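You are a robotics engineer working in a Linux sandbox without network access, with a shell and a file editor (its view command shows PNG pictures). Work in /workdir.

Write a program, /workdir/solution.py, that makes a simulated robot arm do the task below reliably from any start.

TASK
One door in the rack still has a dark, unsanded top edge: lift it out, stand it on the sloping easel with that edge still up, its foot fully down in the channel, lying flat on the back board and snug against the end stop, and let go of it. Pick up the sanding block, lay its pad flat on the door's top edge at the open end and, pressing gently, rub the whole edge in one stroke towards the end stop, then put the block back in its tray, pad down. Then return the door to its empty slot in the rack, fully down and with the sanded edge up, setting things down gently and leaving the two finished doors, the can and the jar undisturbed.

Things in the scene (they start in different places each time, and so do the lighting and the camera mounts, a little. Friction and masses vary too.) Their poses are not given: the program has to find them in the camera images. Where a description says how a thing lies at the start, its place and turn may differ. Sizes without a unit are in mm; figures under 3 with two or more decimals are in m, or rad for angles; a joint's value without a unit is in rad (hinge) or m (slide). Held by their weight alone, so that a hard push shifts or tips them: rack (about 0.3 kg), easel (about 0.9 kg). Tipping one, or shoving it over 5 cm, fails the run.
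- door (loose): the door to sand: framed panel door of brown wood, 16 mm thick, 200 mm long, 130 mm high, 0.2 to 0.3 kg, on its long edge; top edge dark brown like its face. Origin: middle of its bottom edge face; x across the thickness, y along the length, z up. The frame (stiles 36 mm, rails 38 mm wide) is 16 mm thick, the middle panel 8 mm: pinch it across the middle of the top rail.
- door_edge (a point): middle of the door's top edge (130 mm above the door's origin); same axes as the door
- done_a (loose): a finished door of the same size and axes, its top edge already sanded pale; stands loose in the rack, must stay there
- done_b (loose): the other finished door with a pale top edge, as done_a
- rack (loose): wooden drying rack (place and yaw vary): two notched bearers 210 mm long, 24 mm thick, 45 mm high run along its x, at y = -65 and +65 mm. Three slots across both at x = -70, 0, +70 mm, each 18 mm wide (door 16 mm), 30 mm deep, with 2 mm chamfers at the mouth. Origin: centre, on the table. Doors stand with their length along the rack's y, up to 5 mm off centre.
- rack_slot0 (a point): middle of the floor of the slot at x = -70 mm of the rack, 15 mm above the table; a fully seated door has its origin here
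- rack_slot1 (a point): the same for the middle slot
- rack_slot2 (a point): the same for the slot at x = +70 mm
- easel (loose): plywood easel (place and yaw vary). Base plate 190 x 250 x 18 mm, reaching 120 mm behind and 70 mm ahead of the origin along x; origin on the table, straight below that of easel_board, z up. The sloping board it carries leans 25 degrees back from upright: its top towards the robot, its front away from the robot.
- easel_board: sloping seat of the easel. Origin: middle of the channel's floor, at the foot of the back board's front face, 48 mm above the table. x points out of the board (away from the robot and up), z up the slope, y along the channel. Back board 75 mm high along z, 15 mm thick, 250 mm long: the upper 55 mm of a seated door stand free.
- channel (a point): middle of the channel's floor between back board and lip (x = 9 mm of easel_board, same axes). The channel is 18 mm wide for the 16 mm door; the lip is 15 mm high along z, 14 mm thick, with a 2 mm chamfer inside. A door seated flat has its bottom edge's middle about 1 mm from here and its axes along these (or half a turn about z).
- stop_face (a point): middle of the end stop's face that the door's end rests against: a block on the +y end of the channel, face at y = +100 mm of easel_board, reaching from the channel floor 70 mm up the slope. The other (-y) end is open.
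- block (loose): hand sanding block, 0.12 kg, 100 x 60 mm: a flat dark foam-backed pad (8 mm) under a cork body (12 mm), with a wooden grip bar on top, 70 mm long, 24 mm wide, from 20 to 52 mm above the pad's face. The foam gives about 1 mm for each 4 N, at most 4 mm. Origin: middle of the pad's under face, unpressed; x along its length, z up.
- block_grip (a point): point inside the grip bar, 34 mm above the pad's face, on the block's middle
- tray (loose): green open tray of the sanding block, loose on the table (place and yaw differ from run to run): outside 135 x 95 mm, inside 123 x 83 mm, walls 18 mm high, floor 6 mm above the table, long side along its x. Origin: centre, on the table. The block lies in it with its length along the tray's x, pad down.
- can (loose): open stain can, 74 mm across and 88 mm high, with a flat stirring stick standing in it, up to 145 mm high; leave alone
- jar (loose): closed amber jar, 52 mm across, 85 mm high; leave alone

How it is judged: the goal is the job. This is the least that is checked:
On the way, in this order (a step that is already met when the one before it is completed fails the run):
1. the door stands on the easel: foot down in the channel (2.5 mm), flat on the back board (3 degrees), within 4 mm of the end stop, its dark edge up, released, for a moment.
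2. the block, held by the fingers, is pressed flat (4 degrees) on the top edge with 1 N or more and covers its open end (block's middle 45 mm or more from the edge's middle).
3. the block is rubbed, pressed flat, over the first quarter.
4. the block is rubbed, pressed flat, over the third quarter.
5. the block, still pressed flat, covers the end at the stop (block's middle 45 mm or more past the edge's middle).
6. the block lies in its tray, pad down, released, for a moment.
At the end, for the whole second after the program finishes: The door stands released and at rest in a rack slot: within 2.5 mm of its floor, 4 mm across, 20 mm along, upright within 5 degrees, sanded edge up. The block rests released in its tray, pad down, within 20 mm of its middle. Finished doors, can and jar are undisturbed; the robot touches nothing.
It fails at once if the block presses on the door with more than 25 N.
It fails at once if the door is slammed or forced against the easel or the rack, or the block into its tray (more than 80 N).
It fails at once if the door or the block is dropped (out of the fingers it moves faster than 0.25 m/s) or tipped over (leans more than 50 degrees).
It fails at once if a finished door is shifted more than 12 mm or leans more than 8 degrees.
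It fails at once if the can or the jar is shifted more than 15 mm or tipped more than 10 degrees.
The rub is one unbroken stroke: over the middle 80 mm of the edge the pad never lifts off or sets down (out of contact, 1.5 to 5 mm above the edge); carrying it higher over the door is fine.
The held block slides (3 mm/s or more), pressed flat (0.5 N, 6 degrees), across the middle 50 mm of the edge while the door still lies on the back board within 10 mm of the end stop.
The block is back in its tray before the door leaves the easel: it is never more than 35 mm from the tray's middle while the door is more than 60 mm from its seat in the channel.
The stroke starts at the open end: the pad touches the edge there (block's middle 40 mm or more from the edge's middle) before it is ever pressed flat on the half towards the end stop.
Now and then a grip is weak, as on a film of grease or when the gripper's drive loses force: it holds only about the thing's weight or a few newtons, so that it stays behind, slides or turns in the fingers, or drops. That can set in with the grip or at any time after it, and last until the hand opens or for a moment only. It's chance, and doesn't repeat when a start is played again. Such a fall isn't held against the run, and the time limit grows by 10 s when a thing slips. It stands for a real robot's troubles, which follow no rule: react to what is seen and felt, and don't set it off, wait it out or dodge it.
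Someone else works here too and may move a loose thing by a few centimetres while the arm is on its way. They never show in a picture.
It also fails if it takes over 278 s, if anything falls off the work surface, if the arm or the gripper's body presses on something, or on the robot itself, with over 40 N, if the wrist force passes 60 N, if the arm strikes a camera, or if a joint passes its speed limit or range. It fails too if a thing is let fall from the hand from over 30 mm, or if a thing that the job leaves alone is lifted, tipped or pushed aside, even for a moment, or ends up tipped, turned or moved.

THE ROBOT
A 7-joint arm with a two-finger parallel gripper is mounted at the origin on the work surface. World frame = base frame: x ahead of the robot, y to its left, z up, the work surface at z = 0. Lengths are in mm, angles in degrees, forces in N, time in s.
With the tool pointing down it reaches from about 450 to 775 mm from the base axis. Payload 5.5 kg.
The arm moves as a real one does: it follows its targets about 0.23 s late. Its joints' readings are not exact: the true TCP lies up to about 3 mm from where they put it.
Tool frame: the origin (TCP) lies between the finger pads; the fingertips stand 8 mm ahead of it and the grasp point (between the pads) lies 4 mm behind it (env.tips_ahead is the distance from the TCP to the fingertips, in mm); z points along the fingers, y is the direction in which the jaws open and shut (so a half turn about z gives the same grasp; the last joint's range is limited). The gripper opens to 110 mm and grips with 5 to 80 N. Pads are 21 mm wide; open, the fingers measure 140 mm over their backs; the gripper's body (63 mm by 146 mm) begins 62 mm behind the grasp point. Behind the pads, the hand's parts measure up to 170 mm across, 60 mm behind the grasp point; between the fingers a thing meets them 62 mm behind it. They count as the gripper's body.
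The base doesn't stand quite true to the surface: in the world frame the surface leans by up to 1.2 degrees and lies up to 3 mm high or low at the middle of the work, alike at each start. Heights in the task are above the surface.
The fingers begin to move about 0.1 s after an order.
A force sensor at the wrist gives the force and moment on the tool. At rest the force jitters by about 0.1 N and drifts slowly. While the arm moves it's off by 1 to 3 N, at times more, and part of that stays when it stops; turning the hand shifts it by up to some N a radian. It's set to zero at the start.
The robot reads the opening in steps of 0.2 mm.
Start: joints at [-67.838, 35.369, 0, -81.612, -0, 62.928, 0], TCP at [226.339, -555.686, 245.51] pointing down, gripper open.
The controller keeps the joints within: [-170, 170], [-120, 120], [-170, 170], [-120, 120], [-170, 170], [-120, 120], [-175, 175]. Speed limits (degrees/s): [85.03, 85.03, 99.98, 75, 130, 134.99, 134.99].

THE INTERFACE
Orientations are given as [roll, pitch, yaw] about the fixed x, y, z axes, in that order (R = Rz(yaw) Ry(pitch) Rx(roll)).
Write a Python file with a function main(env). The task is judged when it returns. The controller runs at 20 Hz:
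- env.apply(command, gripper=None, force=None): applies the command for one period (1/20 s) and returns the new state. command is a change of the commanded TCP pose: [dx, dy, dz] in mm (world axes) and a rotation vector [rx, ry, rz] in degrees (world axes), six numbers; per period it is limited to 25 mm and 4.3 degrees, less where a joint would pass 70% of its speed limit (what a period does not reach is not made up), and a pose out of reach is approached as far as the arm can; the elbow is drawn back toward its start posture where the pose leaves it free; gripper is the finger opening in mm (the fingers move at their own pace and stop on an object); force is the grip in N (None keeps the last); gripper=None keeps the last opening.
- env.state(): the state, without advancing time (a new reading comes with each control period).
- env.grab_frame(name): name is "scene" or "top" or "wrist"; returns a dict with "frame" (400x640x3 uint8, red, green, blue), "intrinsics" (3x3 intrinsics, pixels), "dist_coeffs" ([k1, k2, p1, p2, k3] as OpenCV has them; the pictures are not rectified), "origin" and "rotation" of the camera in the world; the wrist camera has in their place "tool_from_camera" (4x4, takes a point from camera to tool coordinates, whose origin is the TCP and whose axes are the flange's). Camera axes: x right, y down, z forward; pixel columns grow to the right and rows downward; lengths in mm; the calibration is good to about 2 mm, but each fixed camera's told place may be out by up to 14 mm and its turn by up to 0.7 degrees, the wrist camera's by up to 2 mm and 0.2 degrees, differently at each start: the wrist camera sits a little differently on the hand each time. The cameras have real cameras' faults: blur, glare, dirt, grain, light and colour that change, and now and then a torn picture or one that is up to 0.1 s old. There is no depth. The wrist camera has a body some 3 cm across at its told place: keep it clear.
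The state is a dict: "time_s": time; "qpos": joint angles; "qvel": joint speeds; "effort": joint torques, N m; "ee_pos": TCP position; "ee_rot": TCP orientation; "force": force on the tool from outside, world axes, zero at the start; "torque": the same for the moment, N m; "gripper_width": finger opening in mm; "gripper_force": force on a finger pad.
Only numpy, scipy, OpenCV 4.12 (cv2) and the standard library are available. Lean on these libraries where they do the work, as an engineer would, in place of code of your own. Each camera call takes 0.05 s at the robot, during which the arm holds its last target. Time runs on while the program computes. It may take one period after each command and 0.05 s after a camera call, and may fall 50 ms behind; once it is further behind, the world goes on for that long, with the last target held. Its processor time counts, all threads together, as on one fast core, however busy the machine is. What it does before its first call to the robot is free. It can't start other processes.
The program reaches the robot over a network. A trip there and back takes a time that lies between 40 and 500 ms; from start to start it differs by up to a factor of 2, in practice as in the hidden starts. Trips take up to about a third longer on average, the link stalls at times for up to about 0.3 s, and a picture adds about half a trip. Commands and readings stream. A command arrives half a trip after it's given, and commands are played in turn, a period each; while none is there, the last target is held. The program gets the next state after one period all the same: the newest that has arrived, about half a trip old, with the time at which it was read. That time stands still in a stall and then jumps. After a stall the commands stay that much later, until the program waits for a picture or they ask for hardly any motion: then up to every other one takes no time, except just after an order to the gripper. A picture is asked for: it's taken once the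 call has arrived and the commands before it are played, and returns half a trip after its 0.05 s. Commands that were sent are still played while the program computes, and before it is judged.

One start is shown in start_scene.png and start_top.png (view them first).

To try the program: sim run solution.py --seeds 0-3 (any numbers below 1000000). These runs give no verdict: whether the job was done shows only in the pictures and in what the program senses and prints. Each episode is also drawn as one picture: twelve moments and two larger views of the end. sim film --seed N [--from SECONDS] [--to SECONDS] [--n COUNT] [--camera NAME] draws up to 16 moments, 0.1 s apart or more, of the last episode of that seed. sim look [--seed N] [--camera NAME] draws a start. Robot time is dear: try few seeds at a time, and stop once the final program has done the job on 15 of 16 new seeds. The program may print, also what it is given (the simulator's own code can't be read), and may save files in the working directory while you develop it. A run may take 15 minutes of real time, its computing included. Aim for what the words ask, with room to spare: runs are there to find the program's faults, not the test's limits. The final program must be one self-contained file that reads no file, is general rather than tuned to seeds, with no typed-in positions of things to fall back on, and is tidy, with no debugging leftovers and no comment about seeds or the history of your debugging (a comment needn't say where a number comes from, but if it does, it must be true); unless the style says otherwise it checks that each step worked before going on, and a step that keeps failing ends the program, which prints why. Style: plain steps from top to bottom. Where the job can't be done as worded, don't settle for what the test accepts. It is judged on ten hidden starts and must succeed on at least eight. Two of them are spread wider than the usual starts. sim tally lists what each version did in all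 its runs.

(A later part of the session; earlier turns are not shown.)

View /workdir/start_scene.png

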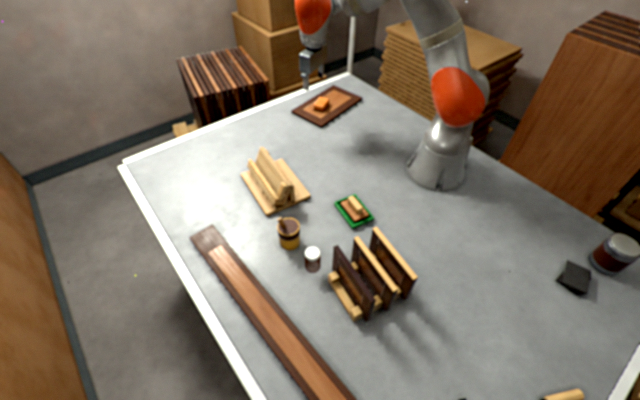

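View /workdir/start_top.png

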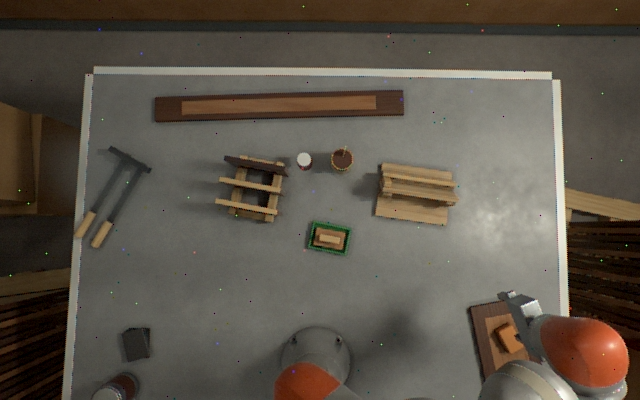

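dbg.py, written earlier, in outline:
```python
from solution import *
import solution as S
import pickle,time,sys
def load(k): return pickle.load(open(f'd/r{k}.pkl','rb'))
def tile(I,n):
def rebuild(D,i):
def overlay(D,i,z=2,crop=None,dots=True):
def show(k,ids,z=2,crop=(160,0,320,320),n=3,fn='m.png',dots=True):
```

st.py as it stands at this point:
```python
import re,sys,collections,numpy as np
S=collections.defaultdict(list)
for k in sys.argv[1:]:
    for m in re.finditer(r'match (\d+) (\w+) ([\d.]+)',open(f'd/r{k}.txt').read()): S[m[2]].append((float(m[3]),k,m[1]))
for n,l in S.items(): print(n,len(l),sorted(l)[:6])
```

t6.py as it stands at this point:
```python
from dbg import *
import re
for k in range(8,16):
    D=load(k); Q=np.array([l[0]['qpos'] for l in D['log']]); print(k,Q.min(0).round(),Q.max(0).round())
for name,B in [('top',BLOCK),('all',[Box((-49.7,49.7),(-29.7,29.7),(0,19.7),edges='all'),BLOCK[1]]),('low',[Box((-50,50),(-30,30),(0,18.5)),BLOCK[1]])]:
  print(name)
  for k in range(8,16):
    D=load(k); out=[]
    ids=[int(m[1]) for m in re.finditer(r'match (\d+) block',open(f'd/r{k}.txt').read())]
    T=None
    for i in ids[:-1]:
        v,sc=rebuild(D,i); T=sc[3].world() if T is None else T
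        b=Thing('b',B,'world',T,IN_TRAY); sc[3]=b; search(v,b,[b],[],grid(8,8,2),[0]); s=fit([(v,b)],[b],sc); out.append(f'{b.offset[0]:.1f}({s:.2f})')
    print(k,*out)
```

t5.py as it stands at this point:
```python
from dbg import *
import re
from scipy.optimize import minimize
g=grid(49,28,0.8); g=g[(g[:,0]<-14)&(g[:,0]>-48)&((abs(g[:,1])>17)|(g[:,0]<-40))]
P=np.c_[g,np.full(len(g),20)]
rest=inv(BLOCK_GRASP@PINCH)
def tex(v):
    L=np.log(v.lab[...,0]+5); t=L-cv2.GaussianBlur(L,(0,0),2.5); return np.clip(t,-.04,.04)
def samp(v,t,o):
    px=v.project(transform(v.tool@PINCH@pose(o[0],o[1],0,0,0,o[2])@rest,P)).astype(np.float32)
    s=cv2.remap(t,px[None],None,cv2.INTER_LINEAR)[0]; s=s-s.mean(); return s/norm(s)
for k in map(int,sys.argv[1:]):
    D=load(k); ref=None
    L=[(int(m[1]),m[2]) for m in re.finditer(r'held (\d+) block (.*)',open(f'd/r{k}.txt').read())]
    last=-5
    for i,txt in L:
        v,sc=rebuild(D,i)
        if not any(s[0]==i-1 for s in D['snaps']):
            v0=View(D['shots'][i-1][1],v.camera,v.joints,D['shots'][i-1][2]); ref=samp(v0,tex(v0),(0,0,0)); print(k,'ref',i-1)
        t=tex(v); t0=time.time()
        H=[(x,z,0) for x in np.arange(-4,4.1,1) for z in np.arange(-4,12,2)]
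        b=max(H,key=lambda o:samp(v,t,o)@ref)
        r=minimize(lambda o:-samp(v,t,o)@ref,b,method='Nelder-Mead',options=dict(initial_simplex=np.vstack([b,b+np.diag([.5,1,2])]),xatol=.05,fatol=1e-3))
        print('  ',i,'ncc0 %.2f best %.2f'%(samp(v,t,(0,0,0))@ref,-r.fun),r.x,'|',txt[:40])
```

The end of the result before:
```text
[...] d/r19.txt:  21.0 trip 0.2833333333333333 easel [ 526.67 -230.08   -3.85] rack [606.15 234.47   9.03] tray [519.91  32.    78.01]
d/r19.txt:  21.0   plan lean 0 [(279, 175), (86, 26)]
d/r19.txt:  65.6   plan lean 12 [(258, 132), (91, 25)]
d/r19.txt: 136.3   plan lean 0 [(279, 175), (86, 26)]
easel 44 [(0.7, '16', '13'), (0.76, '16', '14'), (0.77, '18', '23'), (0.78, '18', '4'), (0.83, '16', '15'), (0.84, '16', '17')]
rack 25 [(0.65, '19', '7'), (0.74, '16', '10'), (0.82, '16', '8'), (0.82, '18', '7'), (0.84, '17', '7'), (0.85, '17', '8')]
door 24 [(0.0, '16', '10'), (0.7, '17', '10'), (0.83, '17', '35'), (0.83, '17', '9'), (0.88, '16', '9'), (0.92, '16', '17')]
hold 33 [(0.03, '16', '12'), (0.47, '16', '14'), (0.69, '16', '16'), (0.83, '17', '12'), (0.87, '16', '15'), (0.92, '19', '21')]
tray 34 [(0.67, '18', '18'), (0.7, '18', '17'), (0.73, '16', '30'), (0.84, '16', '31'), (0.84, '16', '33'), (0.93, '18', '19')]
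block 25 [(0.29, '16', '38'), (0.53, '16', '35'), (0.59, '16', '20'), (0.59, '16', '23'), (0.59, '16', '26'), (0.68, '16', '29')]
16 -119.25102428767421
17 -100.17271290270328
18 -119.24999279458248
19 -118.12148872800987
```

```bash
cd /workdir; cut -c1-170 d/r16.txt; python3 -c "
from dbg import *
show(16,[7,10,12,13,14,19,20,21,22,35,38,39],n=4,z=2,crop=(190,20,250,290))"
```

View /workdir/m.png

```text
   0.0 >> find_roughly
   1.1 >> survey
   4.8   match 4 easel 0.95 [  6.86 -13.74   2.17] 0.57s
   8.0   match 5 easel 1.00 [-1.16 -1.5  -0.07] 0.05s
  11.0   match 6 easel 0.95 [ 3.05 -1.01 -0.07] 0.04s
  15.3   match 7 rack 0.91 [ 0.7  -8.12 -2.09] 0.95s
  18.9   match 8 rack 0.82 [ 3.48 -0.49  0.11] 0.78s
  18.9 cam [-1.72 -2.02  0.83  0.01  0.11 -0.02] joints [ 0.   -0.01 -0.01 -0.04 -0.27  0.1  -0.08] table [ 0.    0.    7.22 -0.26  1.03  0.  ] trip 0.16106666666666666 e
  18.9 >> pick_up
  18.9   plan lean 20 [(281, 77), (89, 31)]
  22.9   match 9 rack 0.86 [ 0.28 -0.12  0.09] 0.78s
  22.9   match 9 door 0.88 [-0.32  4.22  0.    0.   -0.12  0.06] 0.08s
  27.4   feel from 24.5 2.0 4 False left 0.0
  30.1   feel from 27.4 15 6 False left 0.0
  30.8   match 10 rack 0.74 [0.02 0.23 0.12] 0.96s
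  30.8   match 10 door 0.00 [-0.41  4.22  0.    0.   -0.16  0.04] 0.08s
  33.8   match 12 hold 0.03 [-0.37 -2.87  0.03  0.    0.09 -0.34] 0.90s
  33.8   held 12 door True 0.03 [-0.37 -2.87  0.03 -0.34] slip 2.9 ref [ 0.56  0.2  -1.45] F 50
  42.0   match 13 hold 0.97 [-0.28 -2.45  0.5   0.    0.01  0.38] 0.04s
  42.0   held 13 door True 0.97 [-0.28 -2.45  0.5   0.38] slip 2.4 ref [ 0.56  0.2  -1.45] F 50
  42.0   match 13 easel 0.70 [-1.19 -1.41  0.01] 0.77s
  44.5   match 14 hold 0.47 [-0.05 -2.4   0.46  0.    0.02  0.15] 0.89s
  44.5   held 14 door True 0.47 [-0.05 -2.4   0.46  0.15] slip 2.4 ref [ 0.56  0.2  -1.45] F 50
  44.5   match 14 easel 0.76 [ 0.12 -0.24  0.05] 0.16s
  44.5 >> lower_door
  46.7   match 15 hold 0.87 [-0.05 -2.73  0.49  0.    0.    0.03] 1.01s
  46.7   held 15 door True 0.87 [-0.05 -2.73  0.49  0.03] slip 2.7 ref [ 0.56  0.2  -1.45] F 50
  46.7   match 15 easel 0.83 [ 0.34  1.47 -0.07] 0.14s
  51.2   feel from 48.3 2.0 4 False left 0.0
  52.8   feel from 51.2 15 6 True left 0.5
  53.2   match 16 hold 0.69 [-0.04 -3.59  0.49  0.    0.04 -0.17] 0.76s
  53.2   held 16 door True 0.69 [-0.04 -3.59  0.49 -0.17] slip 3.6 ref [ 0.56  0.2  -1.45] F 50
  53.2   match 16 easel 0.94 [0.27 0.16 0.02] 0.04s
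  53.2 >> push_to_stop
  54.6   feel from 53.2 2.0 2.5 True left 12.64
  58.2   feel from 55.8 2.0 1.5 True left 2.16
  58.8 >> let_go
  61.3   match 17 easel 0.84 [ 0.17  0.26 -0.02] 0.72s
  61.3   match 17 door 0.92 [-0.07  0.25  0.01  0.01 -0.25 -0.04] 0.08s
  61.3 >> pick_up
  61.3   plan lean 20 [(252, 174), (89, -3)]
  68.2   match 18 tray 0.97 [  3.74 -12.32  -5.  ] 0.25s
  68.2   match 18 block 0.76 [-6.   -5.28  0.    0.    0.    1.56] 0.13s
  69.8   match 19 tray 1.00 [ 0.14 -0.07  0.02] 0.03s
  69.8   match 19 block 0.76 [-6.1  -5.33  0.    0.    0.    1.41] 0.28s
  74.1   feel from 71.2 2.0 4 False left 0.0
  76.4   feel from 74.1 15 6 False left 0.0
  77.2   match 20 tray 1.00 [-0.27  0.   -0.03] 0.05s
  77.2   match 20 block 0.59 [-6.35 -5.38  0.    0.    0.    1.36] 0.36s
  79.8   match 22 hold 1.00 [-5.32 -0.24  0.06  0.    0.01 -0.17] 0.58s
  79.8   held 22 block True 1.00 [0. 0. 0. 0.] slip 5.3 ref [-0.69 -0.08 -0.55] F 50
  82.9   feel from 80.8 2.0 2.5 False left 0.0
  84.7   match 23 tray 1.00 [ 0.03 -0.09  0.02] 0.02s
  84.7   match 23 block 0.59 [-6.25 -5.17  0.    0.    0.    1.19] 0.18s
  87.2   match 25 hold 1.00 [-5.29 -0.19  0.04  0.    0.01 -0.16] 0.29s
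  87.2   held 25 block True 1.00 [0. 0. 0. 0.] slip 5.3 ref [-1.15 -0.05 -0.53] F 50
  90.2   feel from 88.1 2.0 2.5 False left 0.0
  92.1   match 26 tray 1.00 [0.02 0.13 0.02] 0.03s
  92.1   match 26 block 0.59 [-6.17 -4.99  0.    0.    0.    0.84] 0.27s
  94.6   match 28 hold 1.00 [-5.37 -0.33  0.03  0.    0.02 -0.44] 0.56s
  94.6   held 28 block True 1.00 [0. 0. 0. 0.] slip 5.4 ref [-1.12  0.   -0.52] F 50
  97.8   feel from 95.7 2.0 2.5 False left 0.0
  99.7   match 29 tray 1.00 [-0.   -0.15 -0.02] 0.02s
  99.7   match 29 block 0.68 [20.46 14.07  0.    0.    0.   -0.06] 0.30s
 101.9   match 30 tray 0.73 [ 0.04 -0.02  0.02] 0.28s
 101.9   match 30 block 0.75 [14.72 -4.67  0.    0.    0.    0.06] 0.14s
 103.6   match 31 tray 0.84 [ 0.01  0.12 -0.12] 0.30s
 103.6   match 31 block 0.76 [-4.1  -4.88  0.    0.    0.    0.12] 0.13s
 105.2   match 32 tray 1.00 [ 0.07 -0.18  0.07] 0.03s
 105.2   match 32 block 0.71 [13.76 -4.8   0.    0.    0.   -0.  ] 0.26s
 106.8   match 33 tray 0.84 [-0.05  0.16 -0.04] 0.28s
 106.8   match 33 block 0.76 [-4.5  -4.84  0.    0.    0.    0.12] 0.13s
 108.4   match 34 tray 1.00 [ 0.1  -0.12  0.1 ] 0.03s
 108.4   match 34 block 0.71 [-5.07 -4.8   0.    0.    0.    0.03] 0.29s
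 112.8   feel from 109.9 2.0 4 False left 0.0
 115.1   feel from 112.8 15 6 False left 0.0
 115.8   match 35 tray 0.97 [-0.28  0.11 -0.15] 0.05s
 115.8   match 35 block 0.53 [-6.13 -4.91  0.    0.    0.    0.11] 0.31s
 118.4   match 37 hold 1.00 [-6.84 -0.61  0.12  0.    0.01 -0.61] 0.35s
 118.4   held 37 block True 1.00 [0. 0. 0. 0.] slip 6.8 ref [ 1.28 -0.11 -0.53] F 50
 121.4   feel from 119.3 2.0 2.5 False left 0.0
 123.4   match 38 tray 1.00 [ 0.08 -0.04  0.09] 0.02s
 123.4   match 38 block 0.29 [-6.03 -4.49  0.    0.    0.   -0.19] 0.21s
 125.9   match 40 hold 1.00 [-5.68 -0.67  0.1   0.    0.   -0.73] 0.29s
 125.9   held 40 block True 1.00 [0. 0. 0. 0.] slip 5.7 ref [-0.91 -0.1  -0.59] F 50
 128.9   feel from 126.8 2.0 2.5 False left 0.0
```

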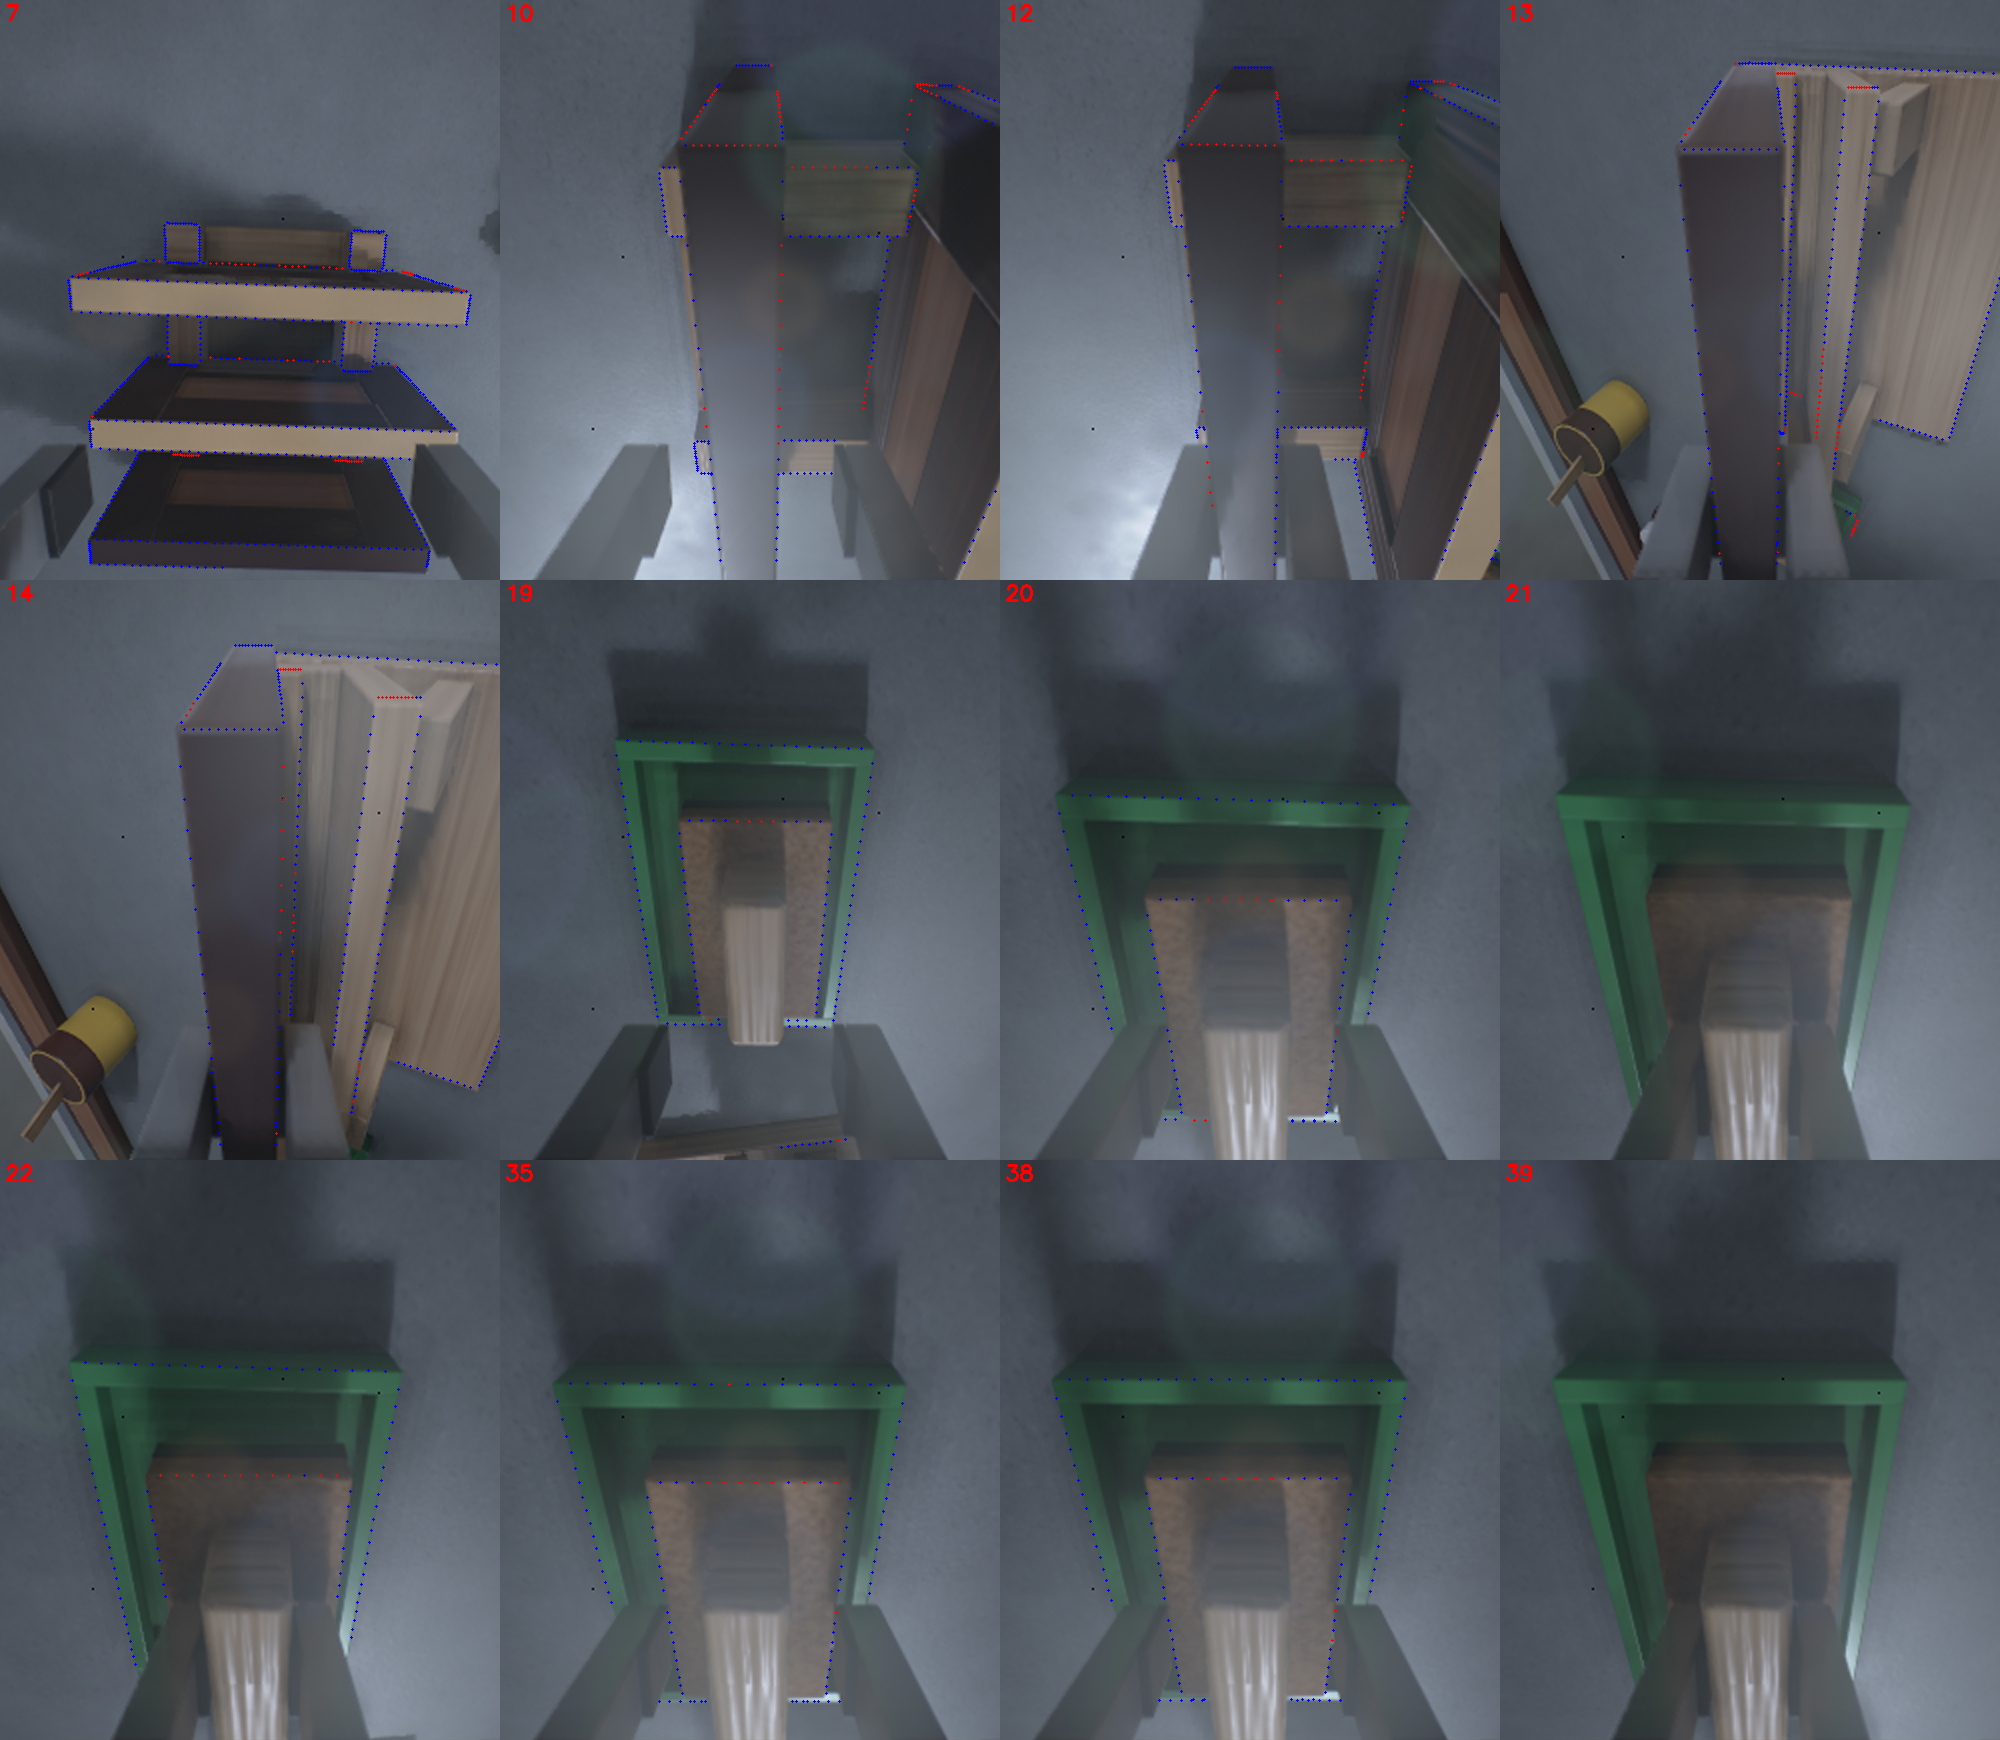

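```bash
cd /workdir; cat > t11.py <<'E'
from dbg import *
import re
def med(v):
    gx,gy=(cv2.Sobel(v.lab,cv2.CV_32F,d,1-d,scale=1/8) for d in (1,0)); return np.median(np.sqrt((gx*gx+gy*gy).sum(2))[:300])
class B2(Box):
    def edge_points(s):
        s.edges='all'; p=super().edge_points(); return p[abs(p[:,5])<.5]
M={'old':BLOCK,
 'three':[B2((-49.7,49.7),(-29.7,29.7),(0,8)),Box((-49.7,49.7),(-29.7,29.7),(8,19.7)),BLOCK[-1]],
 'two':[Box((-49.7,49.7),(-29.7,29.7),(0,8)),Box((-49.7,49.7),(-29.7,29.7),(8,19.7)),BLOCK[-1]]}
G=float(sys.argv[1])
for k in [5,7,8,9,10,12,13,14,15,16,17,18,19]:
  D=load(k); txt=open(f'd/r{k}.txt').read()
  ids=[int(m[1]) for m in re.finditer(r'match (\d+) block',txt)][:-1]
  H=[int(m[1]) for m in re.finditer(r'held (\d+) block',txt)]
  V={i:rebuild(D,i) for i in ids+H}
  print(k,'noise',round(med(V[ids[0]][0]),2))
  for v,sc in V.values():
      if G: v.lab*=np.clip(G/med(v),1,3)
  for name,B in M.items():
    out=[];T=V[ids[0]][1][3].world()
    for i in ids[:6]:
        v,sc=V[i]; sc=list(sc)
        b=Thing('b',B,'world',T,IN_TRAY); sc[3]=b; search(v,b,[b],[],grid(14,14,2),range(-6,7,3)); s=fit([(v,b)],[b],sc); out.append(f'{b.offset[0]:.1f}({s:.1f})')
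    out.append('|')
    w=Workplace(type('E',(),{'state':lambda s:D['shots'][0][2]})()); w.block=w.scene[3]=Thing('block',B,'world',T,FIXED); w.scene=[w.block]
    for i in H[:9]:
        v,sc=V[i]
        if not any(s[0]==i-1 for s in D['snaps']):
            v0=View(D['shots'][i-1][1],v.camera,v.joints,D['shots'][i-1][2])
            if G: v0.lab*=np.clip(G/med(v0),1,3)
            lean={16:20,17:20,18:20,19:12}.get(k,0); g=pose(z=11*abs(np.sin(np.radians(lean))))@BLOCK_GRASP@pose(pitch=lean)
            w.hold.put('tool',inv(g)@BLOCK_GRASP@PINCH,SLIPPING); w.block.put(w.hold,inv(BLOCK_GRASP@PINCH),JUST_GRIPPED); fit([(v0,w.block)],[w.block],w.scene); out.append('R')
        w.hold.offset[:]=0; ok=w.match(v,w.hold,grid(30,30,1),range(-14,15,2)); o=w.hold.offset; out.append(f'{o[0]:.0f},{o[1]:.0f},{o[5]:.0f}'+('' if ok else '!'))
    print('   ',name.ljust(6),*out)
E
python3 t11.py 0 > o0.txt & python3 t11.py 0.6 > o1.txt; wait; cat o0.txt; echo; grep -v old o1.txt
```

```text
5 noise 0.79
    old    0.0(0.7) 4.2(0.7) 4.1(0.7) | R -0,-1,-1 2,3,-0 -0,1,-0 -0,-0,-0 R -3,-1,-1 -1,3,-0 -1,3,-1 -1,2,-1 -1,1,-0
    three  0.0(0.7) 4.2(0.7) 2.3(1.0) | R -5,-4,-9 -3,-1,-10 -4,-3,-9 -5,-4,-9 R -4,-4,-8 -3,-1,-9 -3,-1,-9 -3,-2,-9 -4,-3,-8
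    two    0.0(0.7) 4.2(0.7) 2.3(1.0) | R -4,-4,-9 -2,-1,-9 -4,-3,-8 -4,-4,-9 R -4,-4,-8 -2,-1,-8 -2,-1,-9 -2,-2,-9 -3,-3,-8
7 noise 0.68
    old    -0.0(0.7) 0.9(1.0) -0.2(0.7) | R -0,-0,-0 R -0,-0,-0 1,7,-0 1,7,-0 1,7,-1 1,7,-1 -0,6,-1 -1,2,-3 -1,0,-0
    three  -0.0(0.7) -1.7(0.8) -0.2(0.7) | R -5,-4,-9 R -4,-4,-9 -3,2,-9 -3,2,-9 -3,3,-9 -3,3,-9 -3,4,-6 -4,0,-9 -5,-3,-9
    two    -0.0(0.7) -1.7(0.8) -0.2(0.7) | R -2,-4,-9 R -2,-4,-8 -0,2,-9 1,7,-0 1,6,-1 -1,3,-9 -2,3,-8 -2,-0,-8 -3,-4,-8
8 noise 3.12
    old    0.0(0.9) 6.5(0.9) | R -0,-0,0 0,2,-1 0,2,0 0,2,2 -0,0,-0 -0,-0,0
    three  12.0(1.0) 13.0(0.7) | R -4,-4,-9 -3,-1,-9 -3,-2,-10 -3,-1,-9 -3,-2,-5 -3,-3,-5
    two    0.0(0.9) 12.6(0.8) | R -2,-4,-9 0,2,-1 0,2,-1 -0,1,-2 -0,-1,-2 -0,-2,-2
9 noise 0.68
    old    -0.0(0.7) -0.0(0.7) 0.8(1.0) | R -0,-1,-1 2,2,-0 2,2,0 2,2,0 -0,0,-1 -0,-1,-1
    three  -0.0(0.7) -0.0(0.7) -0.4(1.0) | R -2,-3,-5 -2,-2,-10 -2,-3,-10 -2,-3,-10 -1,-2,-5 -2,-3,-6
    two    -0.0(0.7) -0.0(0.7) -0.4(1.0) | R -1,-2,-3 -2,-3,-10 -2,-3,-10 -2,-3,-10 -0,-0,-2 -4,-5,-9
10 noise 0.38
    old    0.0(0.8) -2.5(1.0) 0.1(1.0) -2.8(1.0) | R -2,2,0 R 0,0,1 -2,0,0 -1,3,0 -1,3,-0 0,1,-0 -2,-0,-0
    three  0.0(0.8) 0.7(0.9) 0.1(1.0) -0.3(0.8) | R -4,-2,-8 R -1,-2,-2 -4,-4,-9 -3,-1,-9 -3,-2,-9 -5,-3,-8 -4,-5,-9
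    two    0.0(0.8) 0.7(0.9) 0.1(1.0) -0.3(0.8) | R -4,-1,-8 R 0,0,1 -3,-4,-8 -3,-1,-9 -3,-1,-9 -4,-3,-8 -4,-4,-8
12 noise 0.4
    old    0.0(1.0) 0.4(0.8) 0.9(1.0) | R -0,-0,-0 1,2,0 1,2,0 1,3,0 0,1,0 -0,-0,-0 -0,-0,-0
    three  0.0(1.0) 0.4(0.8) 0.9(1.0) | R -2,-5,-10 -1,-2,-10 -1,-3,-10 -2,-3,-10 -2,-3,-10 -2,-5,-9 -2,-5,-10
    two    0.0(1.0) 0.4(0.8) 0.9(1.0) | R -2,-5,-10 -1,-2,-9 -1,-3,-9 -2,-3,-10 -2,-3,-10 -2,-4,-8 -2,-4,-9
13 noise 0.39
    old    0.0(0.7) 0.8(1.0) | R -0,0,0 0,1,-1 0,1,-1 0,1,-0 -0,1,-0 -0,0,0 -0,1,0
    three  0.0(0.7) 0.8(1.0) | R -2,-4,-9 -1,-3,-9 1,-2,-5 -1,-3,-9 -2,-3,-9 -2,-4,-9 -2,-4,-9
    two    0.0(0.7) 0.8(1.0) | R -2,-4,-9 -1,-3,-8 -1,-3,-9 -1,-2,-7 -2,-3,-8 -2,-4,-9 -2,-3,-9
14 noise 0.9
    old    -0.0(1.0) 0.2(0.9) -2.8(1.0) -2.7(1.0) | R -3,-1,-1 R -3,-0,-1 -2,-0,-0 -2,-0,0 -2,-0,0 -3,0,0 -2,-0,-0 0,-0,-0
    three  0.0(1.0) 0.2(0.9) 0.0(1.0) 0.0(1.0) | R -5,-5,-9 R -5,-5,-9 -4,-4,-9 -4,-4,-9 -4,-4,-9 -5,-4,-9 -4,-4,-8 -0,-1,-1
    two    0.0(1.0) 0.2(0.9) 0.0(1.0) 0.0(1.0) | R -4,-4,-8 R 1,2,4 -3,-4,-9 -3,-4,-9 -3,-4,-9 -4,-3,-8 -2,-3,-5 1,2,4
15 noise 1.26
    old    -0.0(0.7) -0.4(0.7) 2.5(1.0) 2.6(1.0) | R 0,0,0 0,-0,0 0,-0,0 0,-0,-2 0,0,0 -1,0,-1 0,-0,-0 0,0,-0
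    three  -0.0(0.7) -0.4(0.7) -0.1(0.8) -0.6(0.9) | R -2,-5,-10 -2,-5,-10 -2,-4,-10 -0,-2,-5 -2,-5,-10 -2,-2,-7 -2,-5,-10 -2,-4,-10
    two    -0.0(0.7) -0.4(0.7) -0.1(0.8) -0.6(0.9) | R -2,-5,-9 -2,-5,-10 -0,-1,-2 0,-0,-2 -2,-5,-10 -1,-1,-5 -2,-5,-9 -2,-4,-9
16 noise 0.33
    old    -0.0(0.8) -0.1(0.8) -0.5(0.6) -0.5(0.6) -0.2(0.6) -0.2(0.5) | R -5,-0,-0 R -5,-0,-0 R -5,-0,-0 R -7,-1,-1 R -6,-1,-1
    three  -0.0(0.8) -0.1(0.8) -0.5(0.6) -0.5(0.6) -0.2(0.6) -0.2(0.5) | R 0,0,1 R 0,0,1 R 0,0,1 R 0,-0,0 R 0,-0,1
    two    -0.0(0.8) -0.1(0.8) -0.5(0.6) -0.5(0.6) -0.2(0.6) -0.2(0.5) | R -6,-2,-5 R -0,-0,0 R -0,-0,-0 R -7,-3,-7 R -6,-3,-6
17 noise 0.8
    old    0.0(1.0) -0.0(1.0) -0.1(0.9) | R 0,0,0 2,1,0 2,1,1 2,1,0 1,1,-0 0,-0,0 0,-0,-0
    three  0.0(1.0) -0.0(1.0) -0.1(0.9) | R 0,-1,-2 2,2,3 2,2,3 2,2,2 1,1,0 0,-1,-1 0,-1,-3
    two    0.0(1.0) -0.0(1.0) -0.1(0.9) | R 0,-1,-3 2,2,3 2,2,2 2,2,3 1,-0,-3 0,-1,-1 0,-2,-4
18 noise 0.86
    old    -0.0(1.0) 0.2(1.0) 0.5(0.9) | R -0,-1,-0 1,1,-1 1,1,1 1,1,0 1,1,-0 -0,-0,0 -0,-0,0
    three  -0.0(1.0) 0.2(1.0) 0.5(0.9) | R -2,-2,-3 -0,0,-1 -0,1,-1 -0,-1,-3 -1,0,-2 -1,-2,-3 -1,-2,-4
    two    -0.0(1.0) 0.2(1.0) 0.5(0.9) | R -1,-3,-5 1,-1,-4 1,-1,-4 1,-1,-4 1,-1,-5 -0,-3,-5 -0,-3,-5
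19 noise 0.39
    old    -0.0(1.0) -0.0(1.0) 3.6(0.8) | R 1,0,1 0,0,-1 0,0,-1 0,0,-1 -3,1,0 1,-2,1 -0,0,-0
    three  -0.0(1.0) -0.0(1.0) 0.1(0.9) | R 0,1,3 -1,0,-1 -1,0,-1 -1,-0,-3 1,2,2 -1,-1,2 -1,-1,-3
    two    -0.0(1.0) -0.0(1.0) 0.1(0.9) | R 0,1,3 -1,-1,-4 -1,-1,-3 -1,-1,-4 1,2,3 -0,-1,3 0,1,1

5 noise 0.79
    three  0.0(0.7) 4.2(0.7) 2.3(1.0) | R -5,-4,-9 -3,-1,-10 -4,-3,-9 -5,-4,-9 R -4,-4,-8 -3,-1,-9 -3,-1,-9 -3,-2,-9 -4,-3,-8
    two    0.0(0.7) 4.2(0.7) 2.3(1.0) | R -4,-4,-9 -2,-1,-9 -4,-3,-8 -4,-4,-9 R -4,-4,-8 -2,-1,-8 -2,-1,-9 -2,-2,-9 -3,-3,-8
7 noise 0.68
    three  -0.0(0.7) -1.7(0.8) -0.2(0.7) | R -5,-4,-9 R -4,-4,-9 -3,2,-9 -3,2,-9 -3,3,-9 -3,3,-9 -3,4,-6 -4,0,-9 -5,-3,-9
    two    -0.0(0.7) -1.7(0.8) -0.2(0.7) | R -2,-4,-9 R -2,-4,-8 -0,2,-9 1,7,-0 1,6,-1 -1,3,-9 -2,3,-8 -2,-0,-8 -3,-4,-8
8 noise 3.12
    three  12.0(1.0) 13.0(0.7) | R -4,-4,-9 -3,-1,-9 -3,-2,-10 -3,-1,-9 -3,-2,-5 -3,-3,-5
    two    0.0(0.9) 12.6(0.8) | R -2,-4,-9 0,2,-1 0,2,-1 -0,1,-2 -0,-1,-2 -0,-2,-2
9 noise 0.68
    three  -0.0(0.7) -0.0(0.7) -0.4(1.0) | R -2,-3,-5 -2,-2,-10 -2,-3,-10 -2,-3,-10 -1,-2,-5 -2,-3,-6
    two    -0.0(0.7) -0.0(0.7) -0.4(1.0) | R -1,-2,-3 -2,-2,-10 -2,-3,-10 -2,-3,-10 -0,-0,-2 -4,-5,-9
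10 noise 0.38
    three  0.0(0.8) 0.7(0.8) 0.0(1.0) -0.3(0.8) | R -4,-2,-8 R -1,-2,-2 -4,-4,-9 -3,-1,-9 -3,-2,-9 -5,-3,-8 -4,-5,-9
    two    0.0(0.8) 0.7(0.8) 0.0(1.0) -0.3(0.8) | R -4,-1,-8 R 0,0,1 -3,-4,-8 -3,-1,-9 -3,-1,-9 1,4,6 -4,-4,-8
12 noise 0.4
    three  0.0(1.0) 0.4(0.8) 0.9(1.0) | R -2,-5,-10 -1,-2,-10 -1,-3,-10 -2,-3,-10 -2,-3,-9 -2,-5,-10 -2,-5,-10
    two    0.0(1.0) 0.4(0.8) 0.9(1.0) | R -2,-5,-10 -1,-2,-9 -1,-3,-9 -2,-3,-10 -2,-3,-10 -2,-4,-9 -2,-4,-9
13 noise 0.39
    three  0.0(0.7) 0.8(1.0) | R -2,-4,-9 -1,-3,-9 1,-2,-6 -1,-3,-8 -2,-3,-9 -2,-4,-9 -2,-4,-9
    two    0.0(0.7) 0.8(1.0) | R -2,-4,-9 -1,-3,-8 1,-1,-3 -1,-2,-7 -2,-3,-9 -2,-4,-9 -2,-3,-9
14 noise 0.9
    three  0.0(1.0) 0.2(0.9) 0.0(1.0) 0.0(1.0) | R -5,-5,-9 R -5,-5,-9 -4,-4,-9 -4,-4,-9 -4,-4,-9 -5,-4,-9 -4,-4,-8 -0,-1,-1
    two    0.0(1.0) 0.2(0.9) 0.0(1.0) 0.0(1.0) | R -4,-4,-8 R 1,2,4 -3,-4,-9 -3,-4,-9 -3,-4,-9 -4,-3,-8 -2,-3,-5 1,2,4
15 noise 1.26
    three  -0.0(0.7) -0.4(0.7) -0.1(0.8) -0.6(0.9) | R -2,-5,-10 -2,-5,-10 -2,-4,-10 -0,-2,-5 -2,-5,-10 -2,-2,-7 -2,-5,-10 -2,-4,-10
    two    -0.0(0.7) -0.4(0.7) -0.1(0.8) -0.6(0.9) | R -2,-5,-9 -2,-5,-10 -0,-1,-2 0,-0,-2 -2,-5,-10 -1,-1,-5 -2,-5,-9 -2,-4,-9
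16 noise 0.33
    three  -0.1(0.9) -0.3(0.9) -0.4(0.6) -0.5(0.7) -0.2(0.6) -0.2(0.6) | R 0,0,1 R 0,0,1 R 0,0,1 R 0,0,1 R 0,-0,1
    two    -0.1(0.9) 1.1(0.8) -0.4(0.6) -0.5(0.7) -0.2(0.6) -0.2(0.6) | R -7,-3,-7 R -0,-1,-1 R -1,-1,-2 R -7,-3,-8 R -1,-1,-1
17 noise 0.8
    three  0.0(1.0) -0.0(1.0) -0.1(0.9) | R 0,-1,-2 2,2,3 2,2,3 2,2,2 1,1,0 0,-1,-1 0,-1,-3
    two    0.0(1.0) -0.0(1.0) -0.1(0.9) | R 0,-1,-3 2,2,3 2,2,3 2,2,3 1,-0,-3 0,-1,-1 0,-2,-4
18 noise 0.86
    three  -0.0(1.0) 0.2(1.0) 0.5(0.9) | R -2,-2,-3 -0,0,-2 -0,1,-1 -1,-1,-3 -1,0,-2 -1,-2,-3 -1,-2,-4
    two    -0.0(1.0) 0.2(1.0) 0.5(0.9) | R -1,-3,-5 1,-1,-4 1,-1,-4 1,-1,-4 1,-1,-5 -0,-3,-5 -0,-3,-5
19 noise 0.39
    three  0.0(1.0) 0.0(1.0) 0.1(0.9) | R 0,1,3 -1,0,-1 -1,0,-1 -1,-0,-3 1,2,2 -1,-1,2 -1,-1,-3
    two    0.0(1.0) 0.0(1.0) 0.1(0.9) | R 0,1,3 -1,-1,-4 -1,-1,-3 -1,-1,-4 1,2,3 -0,-1,3 -1,-2,-4
```

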